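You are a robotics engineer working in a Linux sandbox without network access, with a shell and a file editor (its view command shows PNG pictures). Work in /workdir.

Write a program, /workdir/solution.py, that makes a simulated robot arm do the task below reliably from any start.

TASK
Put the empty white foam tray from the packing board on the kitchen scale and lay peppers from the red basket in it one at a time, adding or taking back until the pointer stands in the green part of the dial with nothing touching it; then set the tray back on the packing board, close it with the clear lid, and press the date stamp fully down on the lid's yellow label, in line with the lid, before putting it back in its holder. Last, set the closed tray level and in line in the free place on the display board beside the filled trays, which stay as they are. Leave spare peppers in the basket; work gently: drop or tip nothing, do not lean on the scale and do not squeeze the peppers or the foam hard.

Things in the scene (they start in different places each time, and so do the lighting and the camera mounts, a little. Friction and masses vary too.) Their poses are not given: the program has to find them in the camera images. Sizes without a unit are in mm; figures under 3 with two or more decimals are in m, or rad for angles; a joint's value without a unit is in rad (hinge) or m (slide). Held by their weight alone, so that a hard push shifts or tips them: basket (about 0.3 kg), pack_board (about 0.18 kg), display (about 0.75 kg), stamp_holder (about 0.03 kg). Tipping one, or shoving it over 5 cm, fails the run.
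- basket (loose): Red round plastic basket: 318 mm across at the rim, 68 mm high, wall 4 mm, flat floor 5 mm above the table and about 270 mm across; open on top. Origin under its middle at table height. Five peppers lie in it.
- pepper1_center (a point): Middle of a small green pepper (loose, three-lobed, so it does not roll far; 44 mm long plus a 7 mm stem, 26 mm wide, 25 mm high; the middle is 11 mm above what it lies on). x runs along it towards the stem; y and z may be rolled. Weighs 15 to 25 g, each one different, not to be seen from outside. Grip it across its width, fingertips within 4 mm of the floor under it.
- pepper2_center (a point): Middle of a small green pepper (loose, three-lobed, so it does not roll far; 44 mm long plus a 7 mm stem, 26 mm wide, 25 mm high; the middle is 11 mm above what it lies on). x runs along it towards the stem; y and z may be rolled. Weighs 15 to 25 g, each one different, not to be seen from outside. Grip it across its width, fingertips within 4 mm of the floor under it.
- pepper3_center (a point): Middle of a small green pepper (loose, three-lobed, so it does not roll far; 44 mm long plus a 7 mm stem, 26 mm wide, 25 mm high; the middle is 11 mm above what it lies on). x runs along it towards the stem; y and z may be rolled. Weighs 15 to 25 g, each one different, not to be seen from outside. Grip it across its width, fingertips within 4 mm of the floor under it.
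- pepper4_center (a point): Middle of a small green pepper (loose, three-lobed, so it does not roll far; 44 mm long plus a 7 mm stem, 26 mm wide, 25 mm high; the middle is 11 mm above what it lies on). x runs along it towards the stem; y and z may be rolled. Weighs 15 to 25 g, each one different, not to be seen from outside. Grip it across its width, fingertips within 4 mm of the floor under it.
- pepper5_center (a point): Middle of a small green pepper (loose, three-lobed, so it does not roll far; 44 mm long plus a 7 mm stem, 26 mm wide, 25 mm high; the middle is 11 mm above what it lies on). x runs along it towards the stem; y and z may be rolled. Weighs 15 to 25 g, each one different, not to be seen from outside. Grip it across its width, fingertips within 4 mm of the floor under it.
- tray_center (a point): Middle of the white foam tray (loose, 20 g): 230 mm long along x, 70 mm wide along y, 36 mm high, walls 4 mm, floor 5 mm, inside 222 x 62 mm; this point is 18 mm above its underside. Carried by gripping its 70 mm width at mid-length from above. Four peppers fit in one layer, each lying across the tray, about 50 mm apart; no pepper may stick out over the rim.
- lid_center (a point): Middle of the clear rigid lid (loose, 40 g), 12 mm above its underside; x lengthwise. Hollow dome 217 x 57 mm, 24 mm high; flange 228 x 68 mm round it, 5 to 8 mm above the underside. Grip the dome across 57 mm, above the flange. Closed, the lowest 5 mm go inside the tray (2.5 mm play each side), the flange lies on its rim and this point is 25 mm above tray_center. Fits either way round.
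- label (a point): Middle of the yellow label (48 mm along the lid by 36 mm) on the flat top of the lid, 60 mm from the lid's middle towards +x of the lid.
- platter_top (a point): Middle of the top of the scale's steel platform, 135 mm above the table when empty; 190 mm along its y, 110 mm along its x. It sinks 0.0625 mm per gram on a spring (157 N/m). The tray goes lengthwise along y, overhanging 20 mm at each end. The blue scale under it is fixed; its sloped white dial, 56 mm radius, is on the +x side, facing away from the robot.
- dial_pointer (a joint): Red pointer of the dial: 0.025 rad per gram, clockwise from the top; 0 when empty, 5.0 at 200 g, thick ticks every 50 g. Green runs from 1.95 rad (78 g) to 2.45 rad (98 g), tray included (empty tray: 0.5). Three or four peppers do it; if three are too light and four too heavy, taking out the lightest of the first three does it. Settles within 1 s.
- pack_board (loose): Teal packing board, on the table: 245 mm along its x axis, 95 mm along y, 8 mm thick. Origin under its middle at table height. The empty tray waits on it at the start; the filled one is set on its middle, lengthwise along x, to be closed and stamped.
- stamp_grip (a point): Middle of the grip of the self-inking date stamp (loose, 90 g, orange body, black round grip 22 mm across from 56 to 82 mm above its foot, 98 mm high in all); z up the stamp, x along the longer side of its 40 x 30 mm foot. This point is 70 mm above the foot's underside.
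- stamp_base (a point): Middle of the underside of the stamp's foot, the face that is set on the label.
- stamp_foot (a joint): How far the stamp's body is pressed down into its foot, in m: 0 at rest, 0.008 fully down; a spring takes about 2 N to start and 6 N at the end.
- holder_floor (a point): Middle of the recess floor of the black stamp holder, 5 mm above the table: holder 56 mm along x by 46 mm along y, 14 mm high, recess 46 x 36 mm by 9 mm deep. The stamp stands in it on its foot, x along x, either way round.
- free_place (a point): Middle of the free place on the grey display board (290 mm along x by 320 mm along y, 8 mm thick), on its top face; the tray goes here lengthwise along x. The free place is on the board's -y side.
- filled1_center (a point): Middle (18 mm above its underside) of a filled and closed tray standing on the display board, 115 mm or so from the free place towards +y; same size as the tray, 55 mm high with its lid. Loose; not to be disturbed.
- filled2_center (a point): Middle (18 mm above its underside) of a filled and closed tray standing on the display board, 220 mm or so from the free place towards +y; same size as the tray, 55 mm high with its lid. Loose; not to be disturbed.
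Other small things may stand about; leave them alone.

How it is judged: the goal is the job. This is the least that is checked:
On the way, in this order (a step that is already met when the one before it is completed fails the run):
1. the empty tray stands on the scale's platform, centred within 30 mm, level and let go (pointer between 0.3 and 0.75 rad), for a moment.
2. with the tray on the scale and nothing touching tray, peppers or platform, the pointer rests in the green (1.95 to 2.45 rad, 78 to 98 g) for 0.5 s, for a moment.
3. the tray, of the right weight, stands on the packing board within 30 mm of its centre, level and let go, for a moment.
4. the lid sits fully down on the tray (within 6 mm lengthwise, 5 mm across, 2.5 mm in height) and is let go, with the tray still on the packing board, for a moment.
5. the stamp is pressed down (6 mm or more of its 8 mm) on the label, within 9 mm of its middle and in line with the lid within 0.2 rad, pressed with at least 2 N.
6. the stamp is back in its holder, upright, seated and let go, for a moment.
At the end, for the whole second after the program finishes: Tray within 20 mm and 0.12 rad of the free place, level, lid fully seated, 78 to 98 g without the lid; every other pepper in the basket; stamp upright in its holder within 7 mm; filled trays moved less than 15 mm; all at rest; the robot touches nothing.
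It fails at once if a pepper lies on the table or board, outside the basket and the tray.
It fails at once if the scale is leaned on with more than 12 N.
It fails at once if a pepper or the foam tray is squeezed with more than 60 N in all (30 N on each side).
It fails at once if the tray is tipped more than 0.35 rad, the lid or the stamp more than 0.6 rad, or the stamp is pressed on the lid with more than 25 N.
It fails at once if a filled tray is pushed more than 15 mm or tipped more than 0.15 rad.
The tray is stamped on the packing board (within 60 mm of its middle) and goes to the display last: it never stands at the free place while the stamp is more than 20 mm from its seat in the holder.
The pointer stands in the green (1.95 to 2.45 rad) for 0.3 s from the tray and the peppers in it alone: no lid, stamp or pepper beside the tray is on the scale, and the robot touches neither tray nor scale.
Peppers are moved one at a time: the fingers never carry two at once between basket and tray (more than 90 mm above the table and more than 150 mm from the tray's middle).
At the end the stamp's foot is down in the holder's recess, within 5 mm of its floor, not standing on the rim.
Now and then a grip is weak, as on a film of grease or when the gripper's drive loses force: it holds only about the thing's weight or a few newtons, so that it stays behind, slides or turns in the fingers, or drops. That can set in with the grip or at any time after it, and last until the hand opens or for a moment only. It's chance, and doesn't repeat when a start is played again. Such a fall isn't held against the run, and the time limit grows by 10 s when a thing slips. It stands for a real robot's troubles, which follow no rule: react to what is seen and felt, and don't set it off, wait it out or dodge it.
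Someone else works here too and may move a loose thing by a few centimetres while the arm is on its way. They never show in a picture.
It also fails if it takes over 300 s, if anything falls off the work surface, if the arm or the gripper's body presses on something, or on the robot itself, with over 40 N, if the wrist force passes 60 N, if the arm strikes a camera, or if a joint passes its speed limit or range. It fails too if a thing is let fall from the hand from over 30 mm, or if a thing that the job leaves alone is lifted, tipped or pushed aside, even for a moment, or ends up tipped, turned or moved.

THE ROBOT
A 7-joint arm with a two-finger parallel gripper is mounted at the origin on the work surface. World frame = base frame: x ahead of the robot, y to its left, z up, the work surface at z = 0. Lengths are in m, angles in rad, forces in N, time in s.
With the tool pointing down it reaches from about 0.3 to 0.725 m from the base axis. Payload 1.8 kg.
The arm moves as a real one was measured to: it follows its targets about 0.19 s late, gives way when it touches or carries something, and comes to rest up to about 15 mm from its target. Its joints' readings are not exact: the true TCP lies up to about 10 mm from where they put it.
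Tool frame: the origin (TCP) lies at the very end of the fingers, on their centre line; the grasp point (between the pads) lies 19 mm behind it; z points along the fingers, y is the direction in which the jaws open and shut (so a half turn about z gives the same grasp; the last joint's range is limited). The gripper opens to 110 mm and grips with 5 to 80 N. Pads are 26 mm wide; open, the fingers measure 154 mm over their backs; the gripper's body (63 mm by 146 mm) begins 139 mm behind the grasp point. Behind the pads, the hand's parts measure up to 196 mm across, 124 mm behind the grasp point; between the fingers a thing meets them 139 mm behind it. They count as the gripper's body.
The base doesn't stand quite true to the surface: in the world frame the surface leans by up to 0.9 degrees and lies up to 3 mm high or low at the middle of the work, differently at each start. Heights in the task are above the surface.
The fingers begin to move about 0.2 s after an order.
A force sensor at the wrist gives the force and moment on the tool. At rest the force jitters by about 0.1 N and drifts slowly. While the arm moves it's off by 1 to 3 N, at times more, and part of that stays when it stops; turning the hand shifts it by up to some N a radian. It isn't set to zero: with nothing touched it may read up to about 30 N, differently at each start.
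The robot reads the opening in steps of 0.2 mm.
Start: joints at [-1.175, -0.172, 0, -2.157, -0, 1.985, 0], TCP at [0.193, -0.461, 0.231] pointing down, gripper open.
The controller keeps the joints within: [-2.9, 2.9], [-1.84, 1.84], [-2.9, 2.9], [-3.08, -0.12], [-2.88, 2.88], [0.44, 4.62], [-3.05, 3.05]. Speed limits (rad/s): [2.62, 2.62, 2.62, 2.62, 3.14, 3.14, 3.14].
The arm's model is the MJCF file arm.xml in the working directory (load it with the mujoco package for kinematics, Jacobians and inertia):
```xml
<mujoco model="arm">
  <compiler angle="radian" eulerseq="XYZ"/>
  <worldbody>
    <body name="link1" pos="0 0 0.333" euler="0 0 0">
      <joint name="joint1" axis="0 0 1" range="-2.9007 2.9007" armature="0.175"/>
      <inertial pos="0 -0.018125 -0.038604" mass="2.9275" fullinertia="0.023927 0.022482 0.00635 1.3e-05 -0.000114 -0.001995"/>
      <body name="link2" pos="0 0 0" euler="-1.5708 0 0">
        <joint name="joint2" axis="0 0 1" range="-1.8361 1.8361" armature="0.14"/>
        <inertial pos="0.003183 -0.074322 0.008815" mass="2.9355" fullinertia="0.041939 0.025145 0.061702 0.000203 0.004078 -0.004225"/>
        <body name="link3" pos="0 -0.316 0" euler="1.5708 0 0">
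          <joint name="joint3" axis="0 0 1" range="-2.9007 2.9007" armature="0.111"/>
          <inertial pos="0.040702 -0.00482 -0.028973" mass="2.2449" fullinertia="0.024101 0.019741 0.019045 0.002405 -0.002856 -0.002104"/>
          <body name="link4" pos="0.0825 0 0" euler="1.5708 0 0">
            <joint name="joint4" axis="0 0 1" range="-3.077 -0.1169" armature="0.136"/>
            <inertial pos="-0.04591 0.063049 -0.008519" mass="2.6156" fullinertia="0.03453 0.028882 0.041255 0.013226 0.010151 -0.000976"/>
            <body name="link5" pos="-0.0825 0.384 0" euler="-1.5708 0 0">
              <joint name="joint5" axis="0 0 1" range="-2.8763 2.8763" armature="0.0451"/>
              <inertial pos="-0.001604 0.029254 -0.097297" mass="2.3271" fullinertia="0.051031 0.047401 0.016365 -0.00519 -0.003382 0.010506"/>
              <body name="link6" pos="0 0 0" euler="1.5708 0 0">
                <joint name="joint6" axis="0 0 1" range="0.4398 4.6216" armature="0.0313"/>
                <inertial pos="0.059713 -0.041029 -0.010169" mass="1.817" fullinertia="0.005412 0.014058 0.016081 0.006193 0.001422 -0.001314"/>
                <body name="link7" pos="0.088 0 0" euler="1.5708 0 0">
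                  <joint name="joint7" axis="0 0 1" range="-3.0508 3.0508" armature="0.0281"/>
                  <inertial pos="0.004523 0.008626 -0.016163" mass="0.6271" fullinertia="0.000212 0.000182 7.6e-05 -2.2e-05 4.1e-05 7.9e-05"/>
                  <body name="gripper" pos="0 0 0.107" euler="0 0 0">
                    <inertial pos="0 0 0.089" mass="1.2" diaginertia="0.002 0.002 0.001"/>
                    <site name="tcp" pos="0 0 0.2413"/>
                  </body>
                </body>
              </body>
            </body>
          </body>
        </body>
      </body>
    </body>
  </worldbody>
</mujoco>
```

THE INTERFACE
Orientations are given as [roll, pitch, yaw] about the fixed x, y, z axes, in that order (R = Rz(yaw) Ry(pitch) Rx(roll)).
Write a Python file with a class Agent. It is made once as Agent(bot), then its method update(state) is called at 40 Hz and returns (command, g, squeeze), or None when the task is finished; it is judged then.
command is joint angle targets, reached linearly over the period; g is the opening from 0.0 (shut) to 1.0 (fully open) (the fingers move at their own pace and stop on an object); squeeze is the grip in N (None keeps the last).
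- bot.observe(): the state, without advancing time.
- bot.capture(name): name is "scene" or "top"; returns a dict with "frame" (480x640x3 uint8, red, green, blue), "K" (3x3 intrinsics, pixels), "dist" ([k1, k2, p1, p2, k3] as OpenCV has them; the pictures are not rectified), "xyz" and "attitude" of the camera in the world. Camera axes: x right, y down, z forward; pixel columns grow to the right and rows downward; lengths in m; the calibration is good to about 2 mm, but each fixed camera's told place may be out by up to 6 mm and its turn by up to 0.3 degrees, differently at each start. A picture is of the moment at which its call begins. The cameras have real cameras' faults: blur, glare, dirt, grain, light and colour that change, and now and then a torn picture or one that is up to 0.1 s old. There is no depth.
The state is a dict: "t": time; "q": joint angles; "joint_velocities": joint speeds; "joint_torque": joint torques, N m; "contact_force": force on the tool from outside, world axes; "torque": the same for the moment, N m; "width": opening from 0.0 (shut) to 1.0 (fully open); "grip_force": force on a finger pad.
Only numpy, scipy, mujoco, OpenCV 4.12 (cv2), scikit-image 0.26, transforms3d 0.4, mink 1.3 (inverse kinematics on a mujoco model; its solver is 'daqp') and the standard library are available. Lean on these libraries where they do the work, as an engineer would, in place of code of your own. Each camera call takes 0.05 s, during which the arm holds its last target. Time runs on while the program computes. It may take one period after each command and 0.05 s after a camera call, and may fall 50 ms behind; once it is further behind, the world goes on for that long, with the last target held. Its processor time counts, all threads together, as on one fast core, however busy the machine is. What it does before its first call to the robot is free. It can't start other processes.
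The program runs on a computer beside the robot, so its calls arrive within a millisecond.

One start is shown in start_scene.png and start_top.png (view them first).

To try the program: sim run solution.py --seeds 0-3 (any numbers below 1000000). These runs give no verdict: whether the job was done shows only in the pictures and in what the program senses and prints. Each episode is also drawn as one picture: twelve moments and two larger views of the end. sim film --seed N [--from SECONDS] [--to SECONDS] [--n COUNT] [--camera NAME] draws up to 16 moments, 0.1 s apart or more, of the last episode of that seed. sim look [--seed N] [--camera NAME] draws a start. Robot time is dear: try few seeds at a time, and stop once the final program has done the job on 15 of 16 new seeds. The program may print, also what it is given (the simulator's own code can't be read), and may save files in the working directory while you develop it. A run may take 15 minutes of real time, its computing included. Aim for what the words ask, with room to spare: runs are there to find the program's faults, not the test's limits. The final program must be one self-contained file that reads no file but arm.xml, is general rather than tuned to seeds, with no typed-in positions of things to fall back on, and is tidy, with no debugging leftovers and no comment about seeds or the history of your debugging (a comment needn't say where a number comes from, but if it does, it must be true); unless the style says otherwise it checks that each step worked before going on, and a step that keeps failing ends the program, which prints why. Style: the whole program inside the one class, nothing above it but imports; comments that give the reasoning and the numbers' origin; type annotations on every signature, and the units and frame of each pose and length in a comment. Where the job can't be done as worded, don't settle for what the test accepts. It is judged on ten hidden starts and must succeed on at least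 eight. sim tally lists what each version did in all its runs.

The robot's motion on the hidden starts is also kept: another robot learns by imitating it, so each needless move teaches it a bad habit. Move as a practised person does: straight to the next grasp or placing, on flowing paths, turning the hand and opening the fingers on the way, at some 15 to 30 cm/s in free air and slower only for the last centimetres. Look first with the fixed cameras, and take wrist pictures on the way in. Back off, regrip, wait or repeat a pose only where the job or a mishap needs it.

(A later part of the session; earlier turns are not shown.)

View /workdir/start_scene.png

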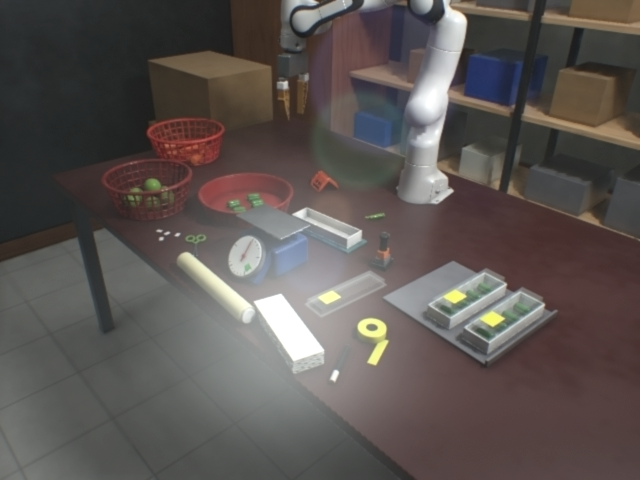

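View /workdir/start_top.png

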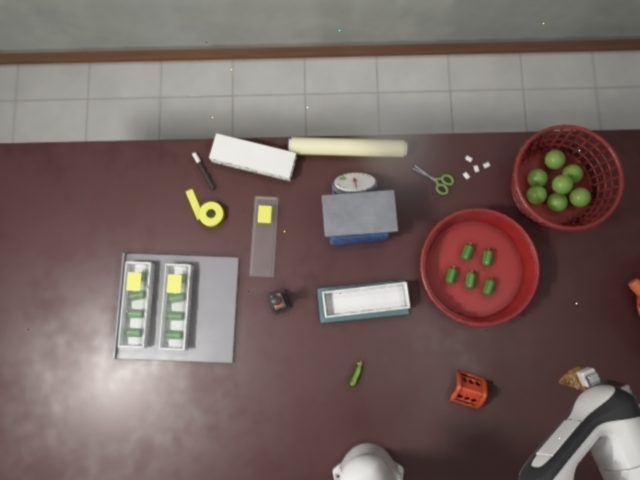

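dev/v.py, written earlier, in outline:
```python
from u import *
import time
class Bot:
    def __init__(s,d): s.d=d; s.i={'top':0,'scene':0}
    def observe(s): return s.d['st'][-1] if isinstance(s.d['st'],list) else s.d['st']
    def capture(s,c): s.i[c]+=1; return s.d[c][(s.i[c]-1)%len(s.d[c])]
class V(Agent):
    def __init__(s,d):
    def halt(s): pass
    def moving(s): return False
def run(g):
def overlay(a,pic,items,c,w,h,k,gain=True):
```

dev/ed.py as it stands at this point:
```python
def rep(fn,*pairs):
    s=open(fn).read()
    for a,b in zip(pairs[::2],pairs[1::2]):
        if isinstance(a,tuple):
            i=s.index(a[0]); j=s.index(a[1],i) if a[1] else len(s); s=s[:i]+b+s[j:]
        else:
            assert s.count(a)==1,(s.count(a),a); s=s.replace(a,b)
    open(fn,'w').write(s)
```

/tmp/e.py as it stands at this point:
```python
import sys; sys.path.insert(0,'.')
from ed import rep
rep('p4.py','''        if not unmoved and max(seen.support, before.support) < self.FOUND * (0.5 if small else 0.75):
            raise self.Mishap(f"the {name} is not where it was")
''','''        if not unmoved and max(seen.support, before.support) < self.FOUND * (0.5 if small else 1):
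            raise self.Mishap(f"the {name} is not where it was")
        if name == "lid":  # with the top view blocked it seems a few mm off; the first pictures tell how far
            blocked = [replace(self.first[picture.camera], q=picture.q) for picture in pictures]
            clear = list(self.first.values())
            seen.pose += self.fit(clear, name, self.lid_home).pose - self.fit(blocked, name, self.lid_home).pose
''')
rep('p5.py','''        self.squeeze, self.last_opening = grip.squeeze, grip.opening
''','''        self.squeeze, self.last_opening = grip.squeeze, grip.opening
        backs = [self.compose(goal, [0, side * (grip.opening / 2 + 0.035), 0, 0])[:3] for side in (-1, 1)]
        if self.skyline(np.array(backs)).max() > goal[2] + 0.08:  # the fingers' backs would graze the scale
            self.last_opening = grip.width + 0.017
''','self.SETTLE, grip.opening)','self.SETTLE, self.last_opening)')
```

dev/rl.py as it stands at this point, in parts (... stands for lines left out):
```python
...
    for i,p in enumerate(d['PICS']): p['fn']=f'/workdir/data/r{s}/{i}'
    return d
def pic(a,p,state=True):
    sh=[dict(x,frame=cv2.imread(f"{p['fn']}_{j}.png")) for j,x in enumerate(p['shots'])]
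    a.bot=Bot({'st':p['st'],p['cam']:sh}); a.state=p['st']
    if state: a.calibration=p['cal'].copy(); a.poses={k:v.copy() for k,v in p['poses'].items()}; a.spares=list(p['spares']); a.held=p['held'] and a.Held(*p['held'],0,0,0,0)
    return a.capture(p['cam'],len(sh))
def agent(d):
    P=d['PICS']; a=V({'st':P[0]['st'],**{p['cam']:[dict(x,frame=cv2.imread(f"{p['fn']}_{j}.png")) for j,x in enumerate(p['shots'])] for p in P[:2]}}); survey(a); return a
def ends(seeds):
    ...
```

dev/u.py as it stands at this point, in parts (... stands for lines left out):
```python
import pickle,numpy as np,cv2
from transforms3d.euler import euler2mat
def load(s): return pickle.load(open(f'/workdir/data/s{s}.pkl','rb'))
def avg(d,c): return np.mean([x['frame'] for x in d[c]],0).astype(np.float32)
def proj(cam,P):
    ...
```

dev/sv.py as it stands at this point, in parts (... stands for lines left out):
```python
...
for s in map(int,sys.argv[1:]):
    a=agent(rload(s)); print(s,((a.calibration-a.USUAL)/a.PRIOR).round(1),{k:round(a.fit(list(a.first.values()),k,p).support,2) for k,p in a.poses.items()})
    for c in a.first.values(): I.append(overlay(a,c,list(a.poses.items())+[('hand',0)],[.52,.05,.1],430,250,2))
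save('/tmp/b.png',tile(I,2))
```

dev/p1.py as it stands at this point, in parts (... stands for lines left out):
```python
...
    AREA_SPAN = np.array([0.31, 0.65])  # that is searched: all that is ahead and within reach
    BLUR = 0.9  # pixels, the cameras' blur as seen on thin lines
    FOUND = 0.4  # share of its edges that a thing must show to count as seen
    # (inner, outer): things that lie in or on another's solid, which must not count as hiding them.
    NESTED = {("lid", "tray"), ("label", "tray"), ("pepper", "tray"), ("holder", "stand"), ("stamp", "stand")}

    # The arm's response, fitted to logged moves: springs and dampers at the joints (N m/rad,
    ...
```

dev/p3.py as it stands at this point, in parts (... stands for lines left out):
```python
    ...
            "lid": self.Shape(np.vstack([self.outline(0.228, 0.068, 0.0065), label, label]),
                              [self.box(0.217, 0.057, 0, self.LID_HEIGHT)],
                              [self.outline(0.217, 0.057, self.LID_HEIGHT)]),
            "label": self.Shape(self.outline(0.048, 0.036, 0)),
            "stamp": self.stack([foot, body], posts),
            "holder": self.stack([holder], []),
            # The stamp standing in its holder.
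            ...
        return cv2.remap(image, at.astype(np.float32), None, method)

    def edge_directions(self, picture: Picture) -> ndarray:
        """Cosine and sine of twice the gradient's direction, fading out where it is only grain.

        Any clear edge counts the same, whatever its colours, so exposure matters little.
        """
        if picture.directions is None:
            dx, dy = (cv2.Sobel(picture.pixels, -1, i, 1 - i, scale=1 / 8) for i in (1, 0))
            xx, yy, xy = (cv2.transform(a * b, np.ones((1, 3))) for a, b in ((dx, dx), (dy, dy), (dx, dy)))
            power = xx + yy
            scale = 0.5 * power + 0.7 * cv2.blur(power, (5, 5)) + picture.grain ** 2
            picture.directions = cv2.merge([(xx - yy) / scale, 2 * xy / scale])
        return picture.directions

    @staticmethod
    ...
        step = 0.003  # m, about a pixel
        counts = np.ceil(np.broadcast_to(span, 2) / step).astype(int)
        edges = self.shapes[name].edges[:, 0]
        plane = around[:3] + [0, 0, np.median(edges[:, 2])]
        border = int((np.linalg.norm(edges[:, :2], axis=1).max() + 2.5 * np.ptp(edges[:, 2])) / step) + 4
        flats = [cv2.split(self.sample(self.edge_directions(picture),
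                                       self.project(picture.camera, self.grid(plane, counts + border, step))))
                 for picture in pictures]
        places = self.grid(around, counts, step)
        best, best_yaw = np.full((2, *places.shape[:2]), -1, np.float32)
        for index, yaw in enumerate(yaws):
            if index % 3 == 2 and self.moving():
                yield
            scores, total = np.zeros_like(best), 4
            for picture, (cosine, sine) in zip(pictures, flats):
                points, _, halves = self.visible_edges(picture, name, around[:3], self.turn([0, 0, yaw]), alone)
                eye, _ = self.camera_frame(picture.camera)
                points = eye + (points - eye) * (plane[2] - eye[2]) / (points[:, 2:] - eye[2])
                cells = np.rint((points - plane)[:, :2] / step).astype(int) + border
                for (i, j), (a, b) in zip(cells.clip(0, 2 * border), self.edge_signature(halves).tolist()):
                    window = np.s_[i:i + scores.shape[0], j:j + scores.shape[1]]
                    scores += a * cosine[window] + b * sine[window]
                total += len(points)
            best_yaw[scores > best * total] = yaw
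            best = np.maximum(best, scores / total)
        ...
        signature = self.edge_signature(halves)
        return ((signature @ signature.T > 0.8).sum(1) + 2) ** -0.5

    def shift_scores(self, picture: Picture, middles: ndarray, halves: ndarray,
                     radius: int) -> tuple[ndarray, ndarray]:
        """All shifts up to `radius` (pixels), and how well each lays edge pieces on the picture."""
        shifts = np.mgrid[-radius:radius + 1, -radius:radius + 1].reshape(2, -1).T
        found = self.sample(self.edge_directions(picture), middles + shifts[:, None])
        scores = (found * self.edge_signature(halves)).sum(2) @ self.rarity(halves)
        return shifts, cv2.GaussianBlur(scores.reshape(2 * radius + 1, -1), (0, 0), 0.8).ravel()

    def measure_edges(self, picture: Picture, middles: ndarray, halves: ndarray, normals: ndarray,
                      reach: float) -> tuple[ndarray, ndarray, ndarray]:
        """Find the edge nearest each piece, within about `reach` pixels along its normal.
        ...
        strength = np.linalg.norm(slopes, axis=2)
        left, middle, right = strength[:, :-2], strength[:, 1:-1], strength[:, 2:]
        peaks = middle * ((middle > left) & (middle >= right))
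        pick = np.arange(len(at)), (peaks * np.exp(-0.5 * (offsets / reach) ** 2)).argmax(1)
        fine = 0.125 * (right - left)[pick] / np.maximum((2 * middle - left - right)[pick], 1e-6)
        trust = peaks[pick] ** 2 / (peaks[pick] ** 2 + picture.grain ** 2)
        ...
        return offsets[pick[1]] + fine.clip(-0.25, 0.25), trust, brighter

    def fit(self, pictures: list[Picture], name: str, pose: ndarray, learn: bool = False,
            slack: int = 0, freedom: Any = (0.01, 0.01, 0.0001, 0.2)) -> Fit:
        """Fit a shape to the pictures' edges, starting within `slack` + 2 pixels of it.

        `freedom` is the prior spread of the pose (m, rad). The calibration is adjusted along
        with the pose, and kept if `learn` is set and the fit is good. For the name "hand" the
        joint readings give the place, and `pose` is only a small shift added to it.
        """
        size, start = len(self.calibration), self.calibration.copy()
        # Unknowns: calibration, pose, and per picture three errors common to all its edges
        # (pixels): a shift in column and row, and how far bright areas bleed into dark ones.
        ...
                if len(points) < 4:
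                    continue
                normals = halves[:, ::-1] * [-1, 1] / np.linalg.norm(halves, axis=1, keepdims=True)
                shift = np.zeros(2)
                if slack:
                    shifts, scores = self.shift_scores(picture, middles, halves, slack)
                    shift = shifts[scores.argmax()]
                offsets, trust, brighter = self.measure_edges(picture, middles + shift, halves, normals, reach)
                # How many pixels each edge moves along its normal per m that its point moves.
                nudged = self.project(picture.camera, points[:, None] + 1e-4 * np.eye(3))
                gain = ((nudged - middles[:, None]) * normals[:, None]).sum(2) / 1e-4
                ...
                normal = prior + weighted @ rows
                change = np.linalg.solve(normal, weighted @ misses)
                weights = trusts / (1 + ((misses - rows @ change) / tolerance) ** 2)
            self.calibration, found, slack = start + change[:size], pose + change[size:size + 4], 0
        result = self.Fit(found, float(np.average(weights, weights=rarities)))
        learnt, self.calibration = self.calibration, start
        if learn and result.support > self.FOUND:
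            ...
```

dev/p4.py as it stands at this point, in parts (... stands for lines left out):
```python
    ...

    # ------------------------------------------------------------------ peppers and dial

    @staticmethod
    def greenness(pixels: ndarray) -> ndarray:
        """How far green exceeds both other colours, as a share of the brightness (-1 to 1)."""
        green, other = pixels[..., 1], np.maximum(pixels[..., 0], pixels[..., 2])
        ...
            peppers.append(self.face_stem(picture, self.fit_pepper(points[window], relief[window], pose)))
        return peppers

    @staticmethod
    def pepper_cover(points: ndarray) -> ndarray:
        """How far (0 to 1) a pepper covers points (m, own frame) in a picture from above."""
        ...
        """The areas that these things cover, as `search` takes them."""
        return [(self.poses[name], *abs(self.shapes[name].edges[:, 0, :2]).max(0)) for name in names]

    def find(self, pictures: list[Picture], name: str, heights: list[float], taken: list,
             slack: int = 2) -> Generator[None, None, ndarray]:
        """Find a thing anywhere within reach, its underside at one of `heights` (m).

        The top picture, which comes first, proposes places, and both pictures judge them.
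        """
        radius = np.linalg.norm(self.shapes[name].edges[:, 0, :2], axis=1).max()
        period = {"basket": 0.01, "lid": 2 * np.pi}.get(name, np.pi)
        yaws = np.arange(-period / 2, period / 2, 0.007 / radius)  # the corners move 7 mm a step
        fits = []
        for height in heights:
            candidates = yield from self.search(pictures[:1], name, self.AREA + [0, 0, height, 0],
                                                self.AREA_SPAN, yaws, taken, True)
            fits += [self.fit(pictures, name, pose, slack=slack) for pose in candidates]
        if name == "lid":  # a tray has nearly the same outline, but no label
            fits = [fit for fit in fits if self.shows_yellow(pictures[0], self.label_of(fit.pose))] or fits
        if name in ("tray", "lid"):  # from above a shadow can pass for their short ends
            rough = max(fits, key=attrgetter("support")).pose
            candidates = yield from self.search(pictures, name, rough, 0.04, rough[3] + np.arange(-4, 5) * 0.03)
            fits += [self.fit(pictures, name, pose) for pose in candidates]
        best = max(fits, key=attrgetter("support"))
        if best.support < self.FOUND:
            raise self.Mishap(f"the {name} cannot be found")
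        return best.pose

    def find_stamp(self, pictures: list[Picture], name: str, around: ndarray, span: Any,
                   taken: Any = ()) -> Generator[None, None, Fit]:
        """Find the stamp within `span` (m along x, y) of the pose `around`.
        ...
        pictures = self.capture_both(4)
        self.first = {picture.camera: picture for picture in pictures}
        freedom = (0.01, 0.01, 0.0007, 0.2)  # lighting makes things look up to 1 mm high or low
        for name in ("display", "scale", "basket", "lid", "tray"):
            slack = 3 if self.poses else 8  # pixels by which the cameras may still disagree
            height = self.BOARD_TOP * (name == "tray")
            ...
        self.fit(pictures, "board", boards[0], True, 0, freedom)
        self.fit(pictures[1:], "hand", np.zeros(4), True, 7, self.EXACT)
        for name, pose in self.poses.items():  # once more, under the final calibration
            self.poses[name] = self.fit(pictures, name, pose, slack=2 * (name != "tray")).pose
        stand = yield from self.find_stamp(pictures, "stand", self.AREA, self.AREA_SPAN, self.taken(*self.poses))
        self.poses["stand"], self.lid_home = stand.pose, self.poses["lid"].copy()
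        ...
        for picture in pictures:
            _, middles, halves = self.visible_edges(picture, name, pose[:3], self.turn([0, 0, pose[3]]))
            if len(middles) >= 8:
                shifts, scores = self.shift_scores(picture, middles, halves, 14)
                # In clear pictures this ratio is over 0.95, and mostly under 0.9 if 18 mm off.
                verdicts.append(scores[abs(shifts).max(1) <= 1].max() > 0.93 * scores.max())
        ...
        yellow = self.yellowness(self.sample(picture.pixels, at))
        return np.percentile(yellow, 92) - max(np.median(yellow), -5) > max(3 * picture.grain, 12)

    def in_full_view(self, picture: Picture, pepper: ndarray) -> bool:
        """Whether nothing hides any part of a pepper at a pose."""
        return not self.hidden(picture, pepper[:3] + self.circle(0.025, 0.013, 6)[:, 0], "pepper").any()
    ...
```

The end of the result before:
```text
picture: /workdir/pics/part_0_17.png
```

```bash
cd /workdir/dev && cat grab.py gp.sh; ls -la ../data/s0.pkl; df -h /workdir | tail -1; nproc
```

```text
import numpy as np, pickle, time, os
class Agent:
    def __init__(s,bot):
        s.bot=bot; s.n=0; s.d={'top':[],'scene':[],'st':[]}
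    def update(s,st):
        s.d['st'].append(st)
        if s.n<6:
            for c in('top','scene'): s.d[c].append(s.bot.capture(c))
            s.n+=1
            return st['q'],1.0,None
        fn='/workdir/data/g_%d.pkl'%(time.time()*1000)
        pickle.dump(s.d,open(fn,'wb')); print(fn, os.getcwd())
        for c in('top','scene'): print({k:np.round(v,4).tolist() for k,v in s.d[c][0].items() if k!='frame'})
        print(st)
        return None
#!/bin/bash
cd /workdir; cat dev/p1.py dev/p2.py dev/p5.py dev/p6.py dev/p3.py dev/p4.py | sed -e :a -e '/^\n*$/{$d;N;ba' -e '}' > solution.py; cat solution.py dev/tail.py > dev/logged.py
[ -z "$1" ] && exit
sim run dev/probe.py --seeds $1 > /tmp/o.txt; python - <<'P'
import re,os,shutil
t=open('/tmp/o.txt').read()
for b in re.split(r'(?m)^(?=seed \d+:)',t):
    m=re.search(r'FILE (\S+)',b)
    if m: d='/workdir/data/r9%s'%re.match(r'seed (\d+)',b)[1]; shutil.rmtree(d,True); os.rename(m[1],d)
print(re.sub(r'.*FILE.*\n','',t))
P
-rw-r--r-- 1 agent agent 11066650 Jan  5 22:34 ../data/s0.pkl
/dev/vda        252G  3.4G   78G   5% /
4
```

```bash
cd /workdir && export OMP_NUM_THREADS=1 && cat > dev/grab.py <<'E'
import pickle, time
class Agent:
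    def __init__(s,bot): s.bot=bot
    def update(s,st):
        d={c:[s.bot.capture(c) for _ in range(4)] for c in('top','scene')}; d['st']=[st]
        fn='/workdir/data/g_%d.pkl'%(time.time()*1e6); pickle.dump(d,open(fn,'wb')); print('FILE',fn)
E
sim run dev/grab.py --seeds 20-55 > /tmp/o.txt; cd dev; python - <<'P'
import re,os
from rl import *
t=open('/tmp/o.txt').read()
for b in re.split(r'(?m)^(?=seed \d+:)',t):
    m=re.search(r'FILE (\S+)',b)
    if m: os.rename(m[1],'/workdir/data/s%s.pkl'%re.match(r'seed (\d+)',b)[1])
for s in range(16,20):
    P=rload(s)['PICS']; pickle.dump({'st':[P[0]['st']],**{p['cam']:[dict(x,frame=cv2.imread(f"{p['fn']}_{j}.png")) for j,x in enumerate(p['shots'])] for p in P[:2]}},open(f'/workdir/data/s{s}.pkl','wb'))
save('/tmp/b.png',tile([avg(load(s),'top')[150:380,90:560] for s in range(20,56)],4))
P
```

View /tmp/b.png

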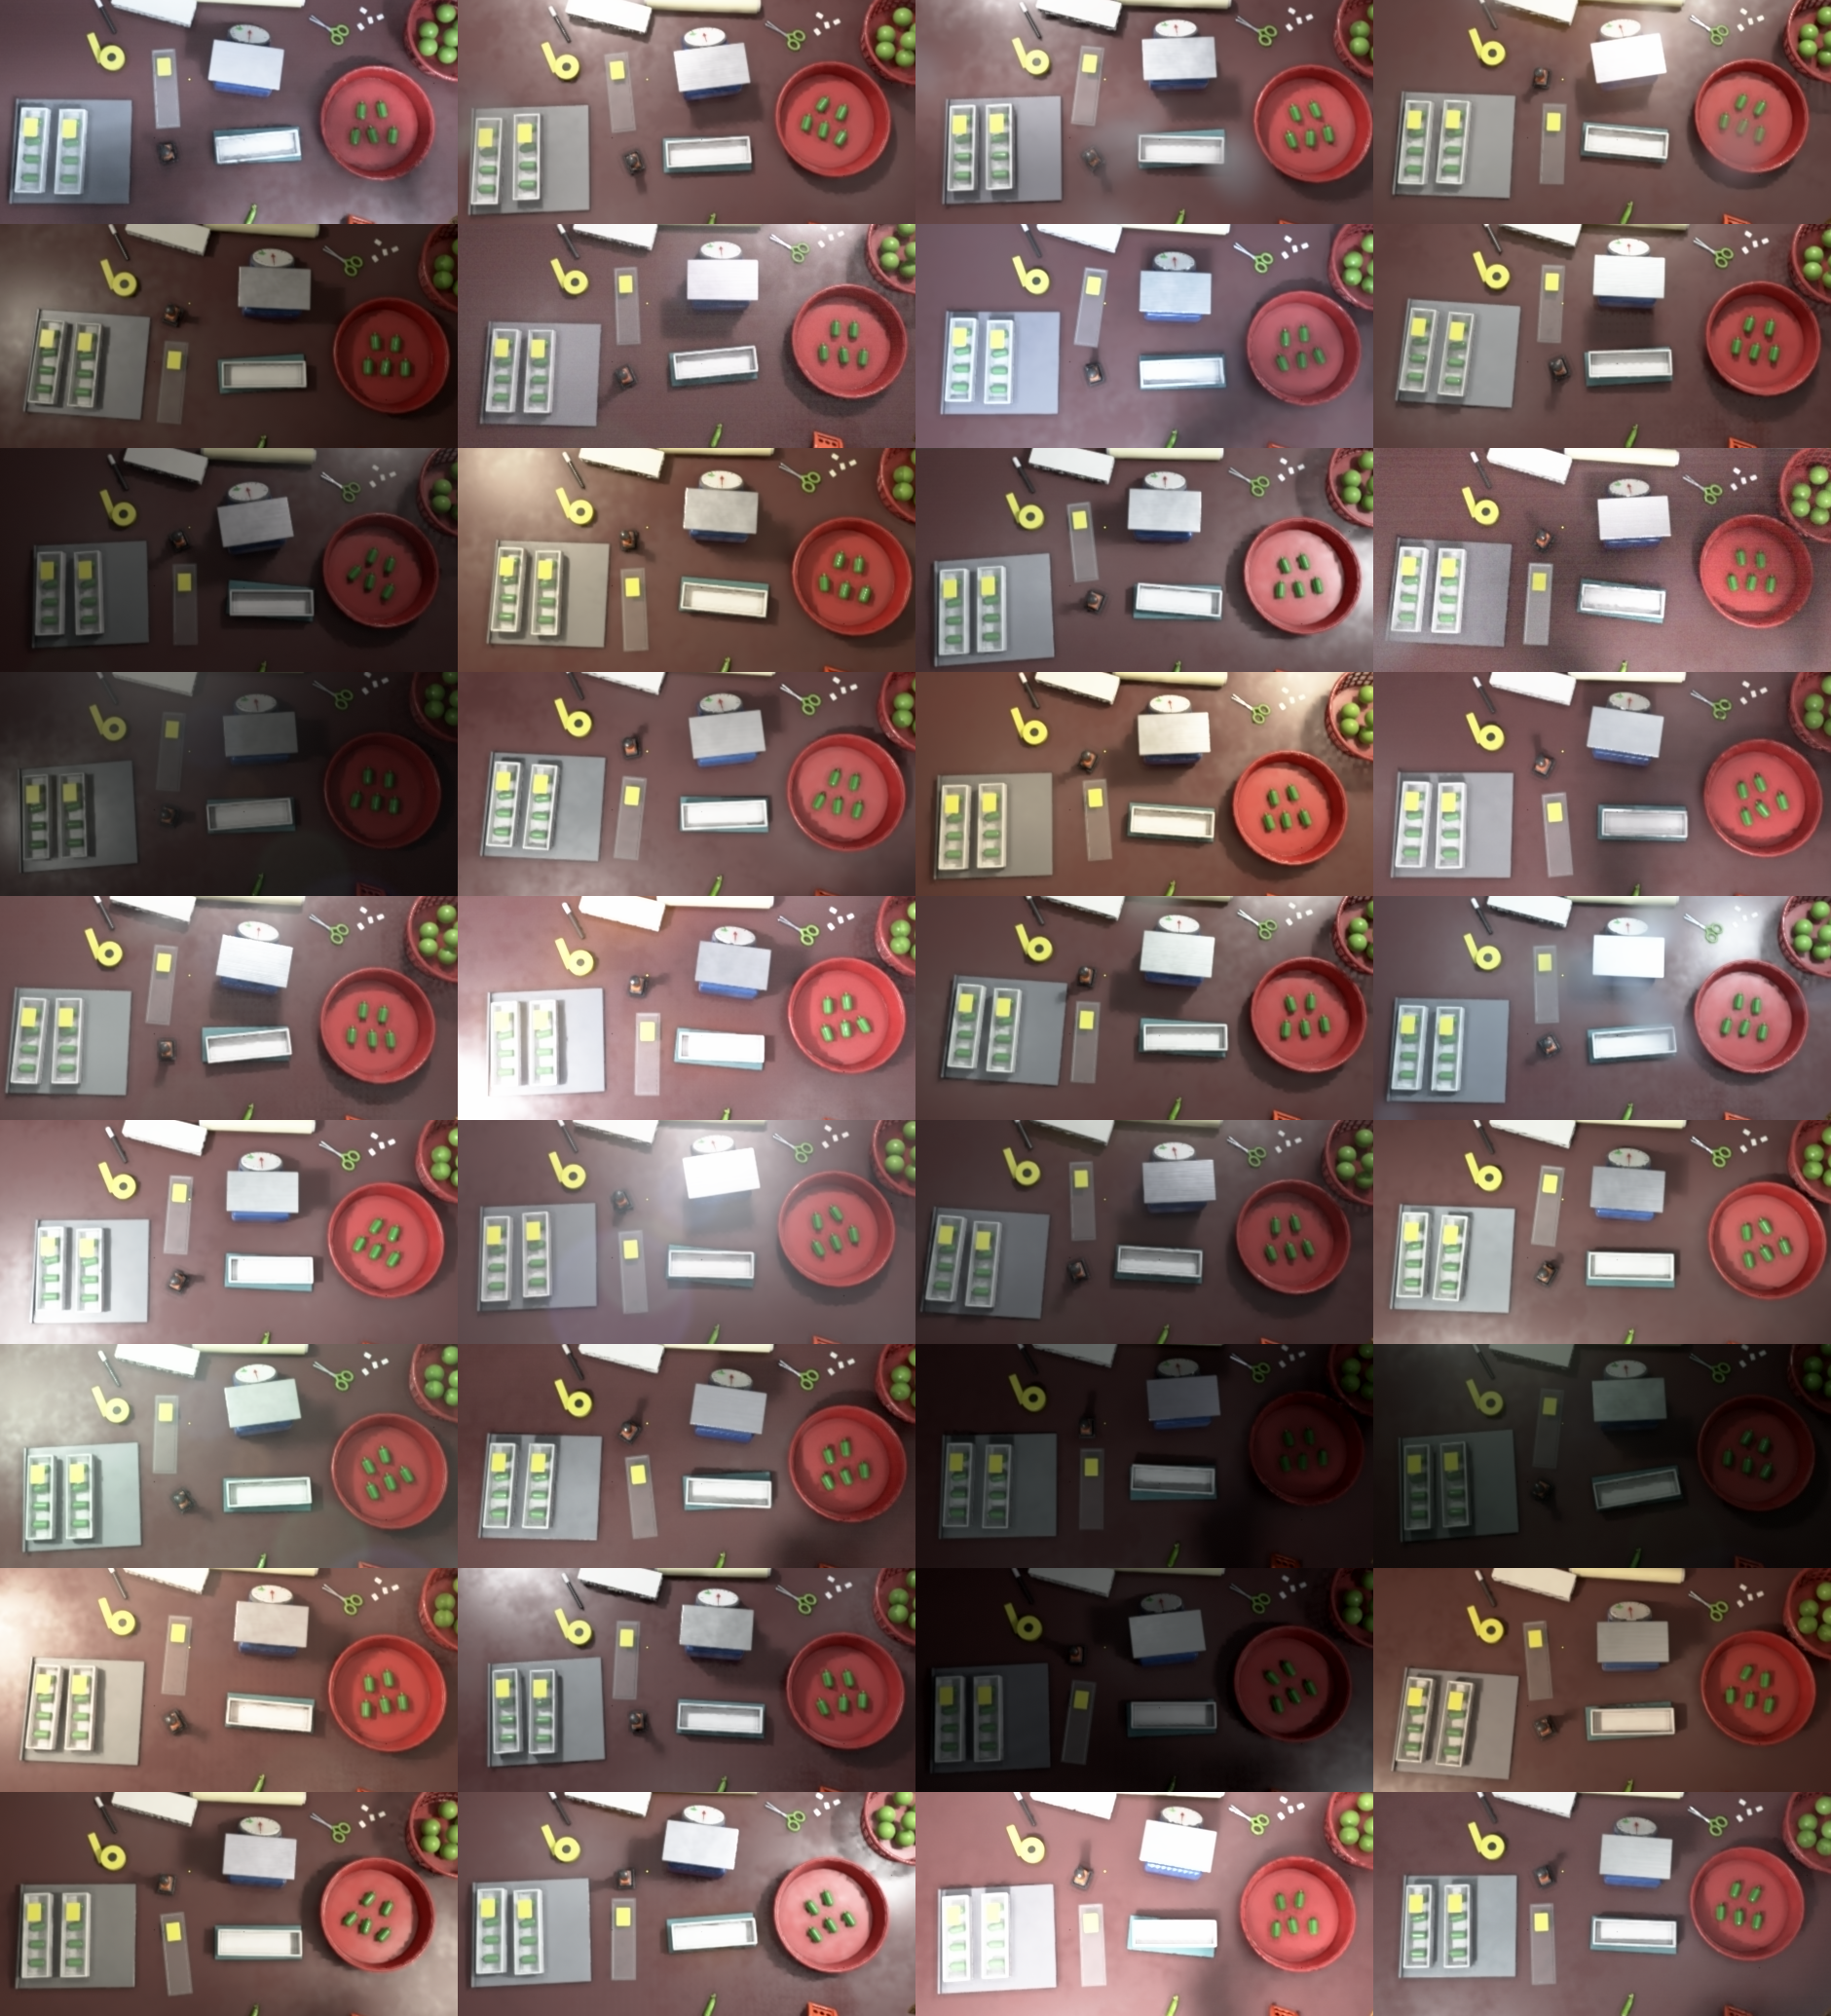

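```bash
cd /workdir/dev && export OMP_NUM_THREADS=1 && cat > sa.py <<'E'
from v import *
import sys,multiprocessing as mp
np.set_printoptions(precision=2,linewidth=220)
def one(s):
    a=V(load(s)); t=time.process_time()
    try: top,sc,_=survey(a)
    except Exception as e: return s,repr(e),None,None
    t=time.process_time()-t; z=(a.calibration-a.USUAL)/a.PRIOR
    sup=' '.join('%s %d/%d'%(k[:3],*[100*a.fit([c],k,p,freedom=a.EXACT).support for c in(top,sc)]) for k,p in a.poses.items())
    bad=[k+'/'+c.camera for k in a.poses for c in(top,sc) if not a.in_place(k,[c]) and k!='board']
    r=np.ravel([a.read_pointer(c) for c in(top,sc)])
    ims=[overlay(a,top,list(a.poses.items()),[.52,.1,.0],430,190,2),overlay(a,sc,list(a.poses.items()),[.52,.15,.0],430,190,2)]
    for p in a.spares: cv2.arrowedLine
    return s,'%.1fs z%.1f %s pep %d dial %s dy %.2f %s'%(t,abs(z).max(),sup,len(a.spares),r,a.nearest(a.poses['display'][3],0,2*np.pi),bad),ims,(a.poses,z,a.spares)
if __name__=='__main__':
    R=mp.Pool(4).map(one,range(56))
    for r in R: print(r[0],r[1])
    pickle.dump(R,open('/tmp/sa.pkl','wb')); Z=np.array([r[3][1] for r in R if r[3]]); print(Z.mean(0),'\n',Z.std(0))
    for k in R[0][3][0]:
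        P=np.array([r[3][0][k][:2] for r in R if r[3]]); print(k,P.min(0),P.max(0))
E
cat > /tmp/e.py <<'E'
import sys; sys.path.insert(0,'.')
from ed import rep
rep('p1.py','''    # (inner, outer):''','''    PALE = ("display", "scale", "board", "tray", "lid")  # seen from above, greener or brighter than their ground
    # (inner, outer):''')
rep('p3.py',('        """Cosine and sine of twice','        if picture.directions is None'),'''        """Per pixel, cosine and sine of twice the gradient's direction, and the way to more green.

        Any clear edge counts the same, whatever its contrast, so exposure matters little.
        """
''','''            picture.directions = cv2.merge([(xx - yy) / scale, 2 * xy / scale])
''','''            size = np.sqrt(3 * power)
            parts = xx - yy, 2 * xy, dx[..., 1] * size, dy[..., 1] * size
            picture.directions = cv2.merge([part / scale for part in parts])
''',
('    @staticmethod\n    def edge_signature','    @staticmethod\n    def grid'),'''    def looks_pale(self, picture: Picture, name: str) -> bool:
        """Whether a thing's edges are brighter on the inside, which tells them from shadows' edges."""
        return picture.camera == "top" and name in self.PALE

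    @staticmethod
    def edge_signature(halves: ndarray, pale: bool = False) -> ndarray:
        """What edge_directions shows on edges that run along `halves` (pixels)."""
        inward = np.arctan2(-halves[:, 0], halves[:, 1])  # outlines run anticlockwise
        share = 0.45 * pale
        return np.c_[(1 - share) * np.c_[np.cos(2 * inward), np.sin(2 * inward)],
                     share * np.c_[np.cos(inward), np.sin(inward)]]

''',
'''np.median(edges[:, 2])]''','''edges[0, 2] if name == "tray" else np.median(edges[:, 2])]''',
('        flats = [cv2.split','        places = self.grid(around, counts, step)'),'''        # Each picture is flattened onto the shape's level, once for each of 32 directions of edge.
        ways, flats = self.circle(1, 0, 32)[:, 0, :2], []
        for picture in pictures:
            at = self.project(picture.camera, self.grid(plane, counts + border, step))
            signatures = self.edge_signature(ways, self.looks_pale(picture, name)).astype(np.float32)
            flats.append(np.tensordot(signatures, self.sample(self.edge_directions(picture), at), (1, 2)))
''','for picture, (cosine, sine) in zip','for picture, flat in zip',
('                for (i, j), (a, b) in zip(cells','                total += len'),'''                directions = np.rint(np.arctan2(halves[:, 1], halves[:, 0]) * 16 / np.pi).astype(int)
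                for (i, j), direction in zip(cells.clip(0, 2 * border), directions):
                    scores += flat[direction, i:i + scores.shape[0], j:j + scores.shape[1]]
''',
'''    def shift_scores(self, picture: Picture, middles''','''    def shift_scores(self, picture: Picture, name: str, middles''',
'''        scores = (found * self.edge_signature(halves)).sum(2) @ self.rarity(halves)''',
'''        scores = (found * self.edge_signature(halves, self.looks_pale(picture, name))).sum(2) @ self.rarity(halves)''',
'''    def measure_edges(self, picture: Picture, middles''','''    def measure_edges(self, picture: Picture, name: str, middles''',
'''        pick = np.arange(len(at))''','''        if self.looks_pale(picture, name):
            peaks *= slopes[:, 1:-1, 1] < 0  # the normals point outward
        pick = np.arange(len(at))''',
'''freedom: Any = (0.01, 0.01, 0.0001, 0.2)) -> Fit:''','''freedom: Any = (0.01, 0.01, 0.0001, 0.2), hint: Any = (0, 0)) -> Fit:''',
'''is only a small shift added to it.
''','''is only a small shift added to it.
        `hint` is how far (pixels) from its expected place the scene picture shows the shape.
''',
('                shift = np.zeros(2)\n','                # How many pixels'),'''                shift = np.multiply(hint, picture.camera == "scene")
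                if slack:
                    shifts, scores = self.shift_scores(picture, name, middles + shift, halves, slack)
                    shift = shift + shifts[scores.argmax()]
                offsets, trust, brighter = self.measure_edges(picture, name, middles + shift, halves, normals, reach)
''','''            self.calibration, found, slack = start + change[:size], pose + change[size:size + 4], 0
''','''            self.calibration, found = start + change[:size], pose + change[size:size + 4]
            slack, hint = 0, (0, 0)
''')
rep('p4.py','self.shift_scores(picture, middles','self.shift_scores(picture, name, middles',
('    def find(self','    def find_stamp('),'''    def find(self, pictures: list[Picture], name: str, heights: list[float],
             taken: list) -> Generator[None, None, ndarray]:
        """Find a thing anywhere within reach, its underside at one of `heights` (m).

        The top picture, which comes first, proposes places, and all the pictures judge them.
        """
        radius = np.linalg.norm(self.shapes[name].edges[:, 0, :2], axis=1).max()
        period = {"basket": 0.01, "lid": 2 * np.pi}.get(name, np.pi)
        yaws = np.arange(-period / 2, period / 2, 0.005 / radius)  # the corners move 5 mm a step
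        fits = []
        for height in heights:
            candidates = yield from self.search(pictures[:1], name, self.AREA + [0, 0, height, 0],
                                                self.AREA_SPAN, yaws, taken, True)
            fits += [self.fit(pictures, name, pose) for pose in candidates]
        if name == "lid":  # a tray has nearly the same outline, but no label
            fits = [fit for fit in fits if self.shows_label(pictures, fit.pose)] or fits
        if len(pictures) > 1:  # glare may hide an edge from above, so all of them search round about
            rough = max(fits, key=attrgetter("support")).pose
            candidates = yield from self.search(pictures, name, rough, 0.04, rough[3] + np.arange(-4, 5) * 0.03)
            fits += [self.fit(pictures, name, pose) for pose in candidates]
        best = max(fits, key=attrgetter("support"))
        if best.support < self.FOUND:
            raise self.Mishap(f"the {name} cannot be found")
        return best.pose

''',
('        for name in ("display", "scale", "basket", "lid", "tray"):','        under = '),'''        # The cameras may at first disagree by 8 pixels. Three large things together show how.
        agreement = 0
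        for name in ("display", "scale", "basket"):
            pose = self.poses[name] = yield from self.find(pictures[:1], name, [0], self.taken(*self.poses))
            _, middles, halves = self.visible_edges(pictures[1], name, pose[:3], self.turn([0, 0, pose[3]]))
            shifts, scores = self.shift_scores(pictures[1], name, middles, halves, 9)
            agreement = agreement + cv2.dilate(scores.reshape(19, 19), None).ravel()
        self.fit(pictures, "scale", self.poses["scale"], True, 2, freedom, shifts[agreement.argmax()])
        for name in ("basket", "display"):
            self.fit(pictures, name, self.poses[name], True, 3, freedom)
        for name, height in (("lid", 0), ("tray", self.BOARD_TOP)):
            self.poses[name] = yield from self.find(pictures, name, [height], self.taken(*self.poses))
            self.fit(pictures, name, self.poses[name], True, 0, freedom)
''','self.fit(pictures, name, pose, slack=2 * (name != "tray")).pose','self.fit(pictures, name, pose).pose',
('    @staticmethod\n    def yellowness','    def in_full_view'),'''    def shows_label(self, pictures: list[Picture], lid: ndarray) -> bool | None:
        """Whether the label shows where a lid at a pose has it; None if glare or the arm hides it."""
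        label, verdict = self.label_of(lid), None
        axes = self.turn([0, 0, lid[3]])
        local = self.grid(np.zeros(3), (12, 9), 0.003).reshape(-1, 3)
        inside, points = (abs(local[:, :2]) < [0.025, 0.019]).all(1), label[:3] + local @ axes.T
        for picture in pictures:
            seen = ~self.hidden(picture, points, "lid")
            red, green, blue = self.sample(picture.pixels, self.project(picture.camera, points[None]))[0].T
            if seen.mean() > 0.6:
                yellow = np.minimum(red, green) - blue
                if np.ptp(yellow[seen]) > 8 and np.corrcoef(yellow[seen], inside[seen])[0, 1] > 0.6:
                    return True
                if np.median(green[inside]) < 245:
                    verdict = False
        return verdict

''')
rep('p3.py','''            "label": self.Shape(self.outline(0.048, 0.036, 0)),
''','')
rep('p1.py','("label", "tray"), ','')
E
python /tmp/e.py; python sa.py
```

```text
0 1.8s z2.1 dis 83/83 sca 90/83 bas 94/84 lid 72/69 tra 90/68 boa 77/92 sta 44/58 pep 5 dial [-0.79  0.27  0.45  0.18] dy 0.03 []
1 1.6s z1.9 dis 82/89 sca 96/79 bas 96/85 lid 93/82 tra 94/72 boa 79/96 sta 60/72 pep 5 dial [0.35 0.36 0.15 0.18] dy 0.02 []
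2 1.5s z2.5 dis 86/85 sca 84/85 bas 93/85 lid 92/72 tra 93/65 boa 54/76 sta 52/70 pep 5 dial [-0.75  0.32  0.32  0.18] dy 0.03 []
3 1.7s z2.0 dis 82/83 sca 87/88 bas 93/91 lid 83/73 tra 93/52 boa 81/96 sta 53/63 pep 5 dial [-0.28  0.17 -0.33  0.32] dy -0.04 ['display/top', 'display/scene']
4 1.7s z4.3 dis 79/86 sca 96/90 bas 91/79 lid 83/86 tra 83/63 boa 91/96 sta 55/61 pep 5 dial [0.   0.3  0.17 0.22] dy 0.03 []
5 1.5s z1.9 dis 86/83 sca 89/81 bas 95/77 lid 79/68 tra 90/67 boa 85/84 sta 44/61 pep 5 dial [-0.28  0.24  0.58  0.18] dy -0.05 []
6 1.5s z2.4 dis 83/87 sca 91/92 bas 89/71 lid 86/68 tra 94/64 boa 80/96 sta 47/60 pep 5 dial [-0.77  0.29  0.11  0.2 ] dy 0.06 ['stand/top']
7 1.7s z1.8 dis 80/81 sca 92/84 bas 94/92 lid 82/89 tra 81/79 boa 67/72 sta 60/48 pep 5 dial [-0.18  0.15  0.58  0.22] dy -0.02 ['stand/scene']
8 1.8s z4.9 dis 79/80 sca 88/88 bas 84/57 lid 87/34 tra 85/45 boa 74/86 sta 43/63 pep 5 dial [0.05 0.21 0.31 0.19] dy -0.01 ['stand/top']
9 1.6s z1.9 dis 68/79 sca 95/81 bas 90/72 lid 66/90 tra 87/73 boa 93/90 sta 47/52 pep 5 dial [-0.07  0.3   0.54  0.25] dy -0.03 ['stand/top']
10 1.6s z3.0 dis 88/92 sca 91/64 bas 94/82 lid 83/73 tra 92/72 boa 90/85 sta 53/71 pep 5 dial [-0.39  0.26  0.86  0.21] dy -0.04 []
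11 1.7s z2.3 dis 75/72 sca 96/87 bas 80/70 lid 82/92 tra 79/72 boa 81/54 sta 48/63 pep 5 dial [-0.5   0.21  0.6   0.24] dy -0.01 []
12 1.7s z5.1 dis 81/86 sca 77/92 bas 80/84 lid 80/79 tra 72/71 boa 74/82 sta 48/58 pep 5 dial [ 0.27  0.16 -0.84  0.18] dy 0.04 ['basket/top']
13 1.5s z1.8 dis 81/87 sca 89/80 bas 92/84 lid 89/78 tra 92/66 boa 81/97 sta 35/56 pep 5 dial [-0.35  0.27  0.45  0.19] dy 0.04 ['stand/top']
14 1.6s z1.6 dis 80/86 sca 95/83 bas 89/75 lid 92/71 tra 97/68 boa 57/90 sta 24/29 pep 5 dial [-0.05  0.16  0.     inf] dy 0.04 ['stand/top', 'stand/scene']
15 1.6s z2.9 dis 88/90 sca 91/88 bas 91/80 lid 84/93 tra 84/77 boa 80/94 sta 45/57 pep 5 dial [-0.2   0.16  0.7   0.24] dy 0.03 []
16 1.8s z4.4 dis 79/83 sca 85/95 bas 76/78 lid 76/85 tra 83/54 boa 81/92 sta 52/65 pep 5 dial [-0.25  0.19  0.25  0.23] dy 0.02 []
17 1.8s z2.4 dis 31/41 sca 90/83 bas 94/81 lid 72/76 tra 92/73 boa 61/80 sta 50/67 pep 5 dial [-0.21  0.21  0.77  0.19] dy 0.03 ['display/top', 'display/scene', 'stand/top']
18 1.7s z5.3 dis 64/55 sca 86/84 bas 91/67 lid 31/73 tra 73/71 boa 81/74 sta 53/41 pep 5 dial [0.7  0.11 0.    inf] dy -0.04 ['display/scene', 'basket/scene', 'lid/top', 'stand/top', 'stand/scene']
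19 1.7s z5.9 dis 71/88 sca 83/76 bas 49/72 lid 87/75 tra 87/62 boa 59/64 sta 49/62 pep 5 dial [ 0.04  0.22 -0.98  0.25] dy -0.05 ['basket/top', 'basket/scene']
20 1.7s z3.6 dis 50/69 sca 97/90 bas 80/64 lid 82/64 tra 88/70 boa 68/66 sta 33/27 pep 5 dial [0.74 0.18 0.31 0.24] dy -0.01 ['stand/top']
21 1.7s z2.1 dis 78/86 sca 97/73 bas 95/89 lid 87/91 tra 94/69 boa 78/88 sta 56/51 pep 5 dial [0.23 0.16 0.31 0.19] dy 0.01 []
22 1.8s z2.0 dis 82/87 sca 92/88 bas 94/94 lid 85/78 tra 89/62 boa 58/84 sta 41/57 pep 5 dial [-0.12  0.21 -0.02  0.28] dy 0.02 ['stand/top', 'stand/scene']
23 1.6s z1.6 dis 79/86 sca 96/80 bas 92/85 lid 87/87 tra 91/71 boa 90/96 sta 48/59 pep 4 dial [-0.49  0.14  0.39  0.17] dy -0.02 ['display/top']
24 1.8s z1.0 dis 88/88 sca 84/89 bas 94/85 lid 93/82 tra 93/73 boa 81/98 sta 44/67 pep 5 dial [-0.07  0.21  0.69  0.2 ] dy -0.05 []
25 1.7s z2.3 dis 74/80 sca 91/87 bas 89/78 lid 85/90 tra 91/71 boa 88/95 sta 51/42 pep 5 dial [-0.19  0.17 -0.05  0.26] dy -0.05 ['display/top']
26 1.7s z3.4 dis 74/41 sca 92/84 bas 94/79 lid 80/92 tra 89/75 boa 77/83 sta 56/62 pep 5 dial [-0.59  0.24  0.18  0.2 ] dy 0.02 ['display/top', 'display/scene', 'stand/top']
27 1.7s z1.7 dis 82/81 sca 91/93 bas 94/90 lid 88/75 tra 90/65 boa 93/92 sta 55/49 pep 5 dial [0.   0.14 0.    inf] dy -0.05 ['stand/top']
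28 1.7s z1.1 dis 86/86 sca 96/72 bas 92/82 lid 91/74 tra 92/62 boa 71/94 sta 60/63 pep 5 dial [0.09 0.2  0.    inf] dy 0.06 []
29 1.7s z2.0 dis 89/84 sca 86/88 bas 96/85 lid 89/69 tra 93/61 boa 90/91 sta 43/41 pep 5 dial [-0.05  0.21  0.     inf] dy -0.06 ['stand/top', 'stand/scene']
30 1.8s z6.1 dis 70/57 sca 82/91 bas 82/79 lid 86/88 tra 78/63 boa 75/79 sta 53/57 pep 5 dial [-0.05  0.16  0.     inf] dy 0.04 ['display/top', 'display/scene', 'basket/top']
31 1.6s z2.3 dis 85/72 sca 90/86 bas 85/70 lid 89/90 tra 84/73 boa 63/69 sta 34/60 pep 5 dial [-0.43  0.23  0.36  0.2 ] dy -0.03 []
32 1.6s z2.1 dis 87/90 sca 89/81 bas 93/85 lid 90/72 tra 94/71 boa 81/98 sta 43/68 pep 5 dial [-0.34  0.27  0.24  0.16] dy 0.06 []
33 1.7s z2.2 dis 36/29 sca 96/88 bas 94/85 lid 88/75 tra 92/71 boa 62/93 sta 46/64 pep 5 dial [-0.5   0.26  0.65  0.2 ] dy -0.03 ['display/top', 'display/scene', 'stand/top']
34 1.7s z6.0 dis 74/83 sca 80/85 bas 84/74 lid 82/92 tra 82/71 boa 90/66 sta 49/55 pep 5 dial [0.53 0.11 0.23 0.23] dy 0.05 ['basket/top']
35 1.7s z2.8 dis 74/82 sca 96/89 bas 94/85 lid 85/66 tra 86/68 boa 93/82 sta 52/60 pep 5 dial [-0.56  0.28  0.4   0.2 ] dy -0.02 ['stand/top']
36 1.6s z1.7 dis 38/49 sca 93/82 bas 93/84 lid 87/81 tra 97/70 boa 86/97 sta 51/59 pep 5 dial [0.04 0.18 0.    inf] dy -0.01 ['display/top', 'display/scene']
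37 1.8s z3.1 dis 80/79 sca 91/79 bas 91/84 lid 69/85 tra 88/69 boa 84/89 sta 43/58 pep 5 dial [-0.78  0.33  0.28  0.25] dy 0.04 ['display/top', 'display/scene']
38 1.9s z3.4 dis 72/70 sca 94/91 bas 87/84 lid 88/66 tra 81/64 boa 73/89 sta 37/36 pep 5 dial [-0.03  0.14  0.     inf] dy -0.05 ['display/top', 'display/scene', 'stand/top', 'stand/scene']
39 1.7s z2.2 dis 81/87 sca 90/85 bas 90/81 lid 88/94 tra 91/69 boa 88/96 sta 43/54 pep 5 dial [-0.16  0.15  0.67  0.24] dy -0.03 []
40 1.5s z2.1 dis 83/87 sca 88/75 bas 95/86 lid 75/78 tra 86/78 boa 78/96 sta 44/56 pep 5 dial [-0.31  0.25  0.96  0.21] dy 0.00 []
41 1.7s z1.9 dis 87/87 sca 93/84 bas 92/88 lid 86/91 tra 82/76 boa 66/92 sta 43/61 pep 5 dial [-0.25  0.13  0.52  0.2 ] dy 0.04 []
42 1.7s z1.9 dis 80/85 sca 91/85 bas 94/81 lid 88/77 tra 86/69 boa 93/82 sta 55/61 pep 5 dial [-0.03  0.21  0.     inf] dy -0.04 []
43 1.7s z2.0 dis 83/87 sca 92/83 bas 93/86 lid 84/89 tra 92/78 boa 86/60 sta 57/56 pep 5 dial [-0.17  0.28  0.46  0.22] dy -0.02 []
44 1.5s z1.8 dis 85/42 sca 92/85 bas 94/85 lid 81/60 tra 92/56 boa 79/95 sta 41/60 pep 5 dial [-0.02  0.16  0.     inf] dy 0.02 ['stand/top']
45 1.8s z1.9 dis 89/86 sca 94/82 bas 95/72 lid 88/78 tra 90/73 boa 76/92 sta 57/51 pep 5 dial [-0.26  0.24  0.3   0.27] dy -0.02 ['stand/top']
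46 1.7s z2.7 dis 81/86 sca 92/83 bas 87/70 lid 90/81 tra 90/75 boa 80/69 sta 45/63 pep 5 dial [-0.96  0.25  0.34  0.21] dy 0.01 ['stand/top']
47 1.8s z2.1 dis 36/49 sca 90/85 bas 92/87 lid 92/89 tra 97/76 boa 62/87 sta 40/55 pep 5 dial [-0.11  0.24  0.28  0.21] dy 0.05 ['display/top', 'display/scene', 'stand/top']
48 1.8s z3.6 dis 70/58 sca 87/84 bas 95/83 lid 45/84 tra 90/82 boa 85/84 sta 40/29 pep 5 dial [-0.03  0.23  1.11  0.22] dy -0.02 ['display/scene', 'lid/top', 'stand/top', 'stand/scene']
49 1.7s z2.0 dis 74/81 sca 89/85 bas 92/94 lid 89/73 tra 89/65 boa 87/72 sta 44/37 pep 5 dial [-0.33  0.27  0.     inf] dy 0.05 ['stand/scene']
50 1.6s z3.7 dis 89/64 sca 95/96 bas 92/71 lid 91/89 tra 93/68 boa 83/60 sta 49/34 pep 5 dial [-0.57  0.31  0.22  0.21] dy 0.05 ['basket/top', 'stand/scene']
51 1.6s z1.9 dis 89/82 sca 92/87 bas 96/75 lid 93/71 tra 96/70 boa 76/93 sta 59/54 pep 5 dial [-0.11  0.34  0.82  0.21] dy -0.06 ['stand/top']
52 1.7s z5.2 dis 75/69 sca 83/95 bas 82/76 lid 87/89 tra 87/61 boa 83/88 sta 64/47 pep 5 dial [0.43 0.28 0.38 0.27] dy 0.00 ['basket/top', 'stand/top']
53 1.7s z5.8 dis 78/88 sca 78/87 bas 79/87 lid 85/72 tra 87/61 boa 87/88 sta 50/59 pep 5 dial [-0.02  0.13  0.     inf] dy 0.02 []
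54 1.7s z2.0 dis 73/43 sca 95/90 bas 94/73 lid 66/90 tra 91/71 boa 89/83 sta 40/59 pep 5 dial [-0.44  0.22  0.44  0.22] dy 0.04 ['display/top', 'display/scene', 'stand/top']
55 1.7s z2.0 dis 85/86 sca 94/64 bas 94/87 lid 84/71 tra 90/66 boa 89/93 sta 51/38 pep 5 dial [0.67 0.26 0.67 0.25] dy 0.02 ['stand/top', 'stand/scene']
[ 0.34 -1.03  1.61 -0.25  0.83 -0.29  0.46  1.21  0.59 -0.98 -0.71 -0.07 -0.18 -0.15 -0.25 -0.05  0.37  0.01 -0.18 -0.38  0.1  -1.44] 
 [0.86 1.04 2.06 0.95 0.64 1.05 0.71 0.72 0.88 0.87 0.77 0.66 0.43 0.58 0.4  0.55 0.56 0.53 0.64 1.01 0.91 1.53]
display [0.42 0.48] [0.48 0.53]
scale [ 0.64 -0.01] [0.69 0.04]
basket [ 0.49 -0.36] [ 0.54 -0.3 ]
lid [0.41 0.22] [0.63 0.29]
tray [ 0.43 -0.02] [0.46 0.04]
board [ 0.43 -0.01] [0.46 0.04]
stand [ 0.2  -0.29] [0.75 0.49]
```

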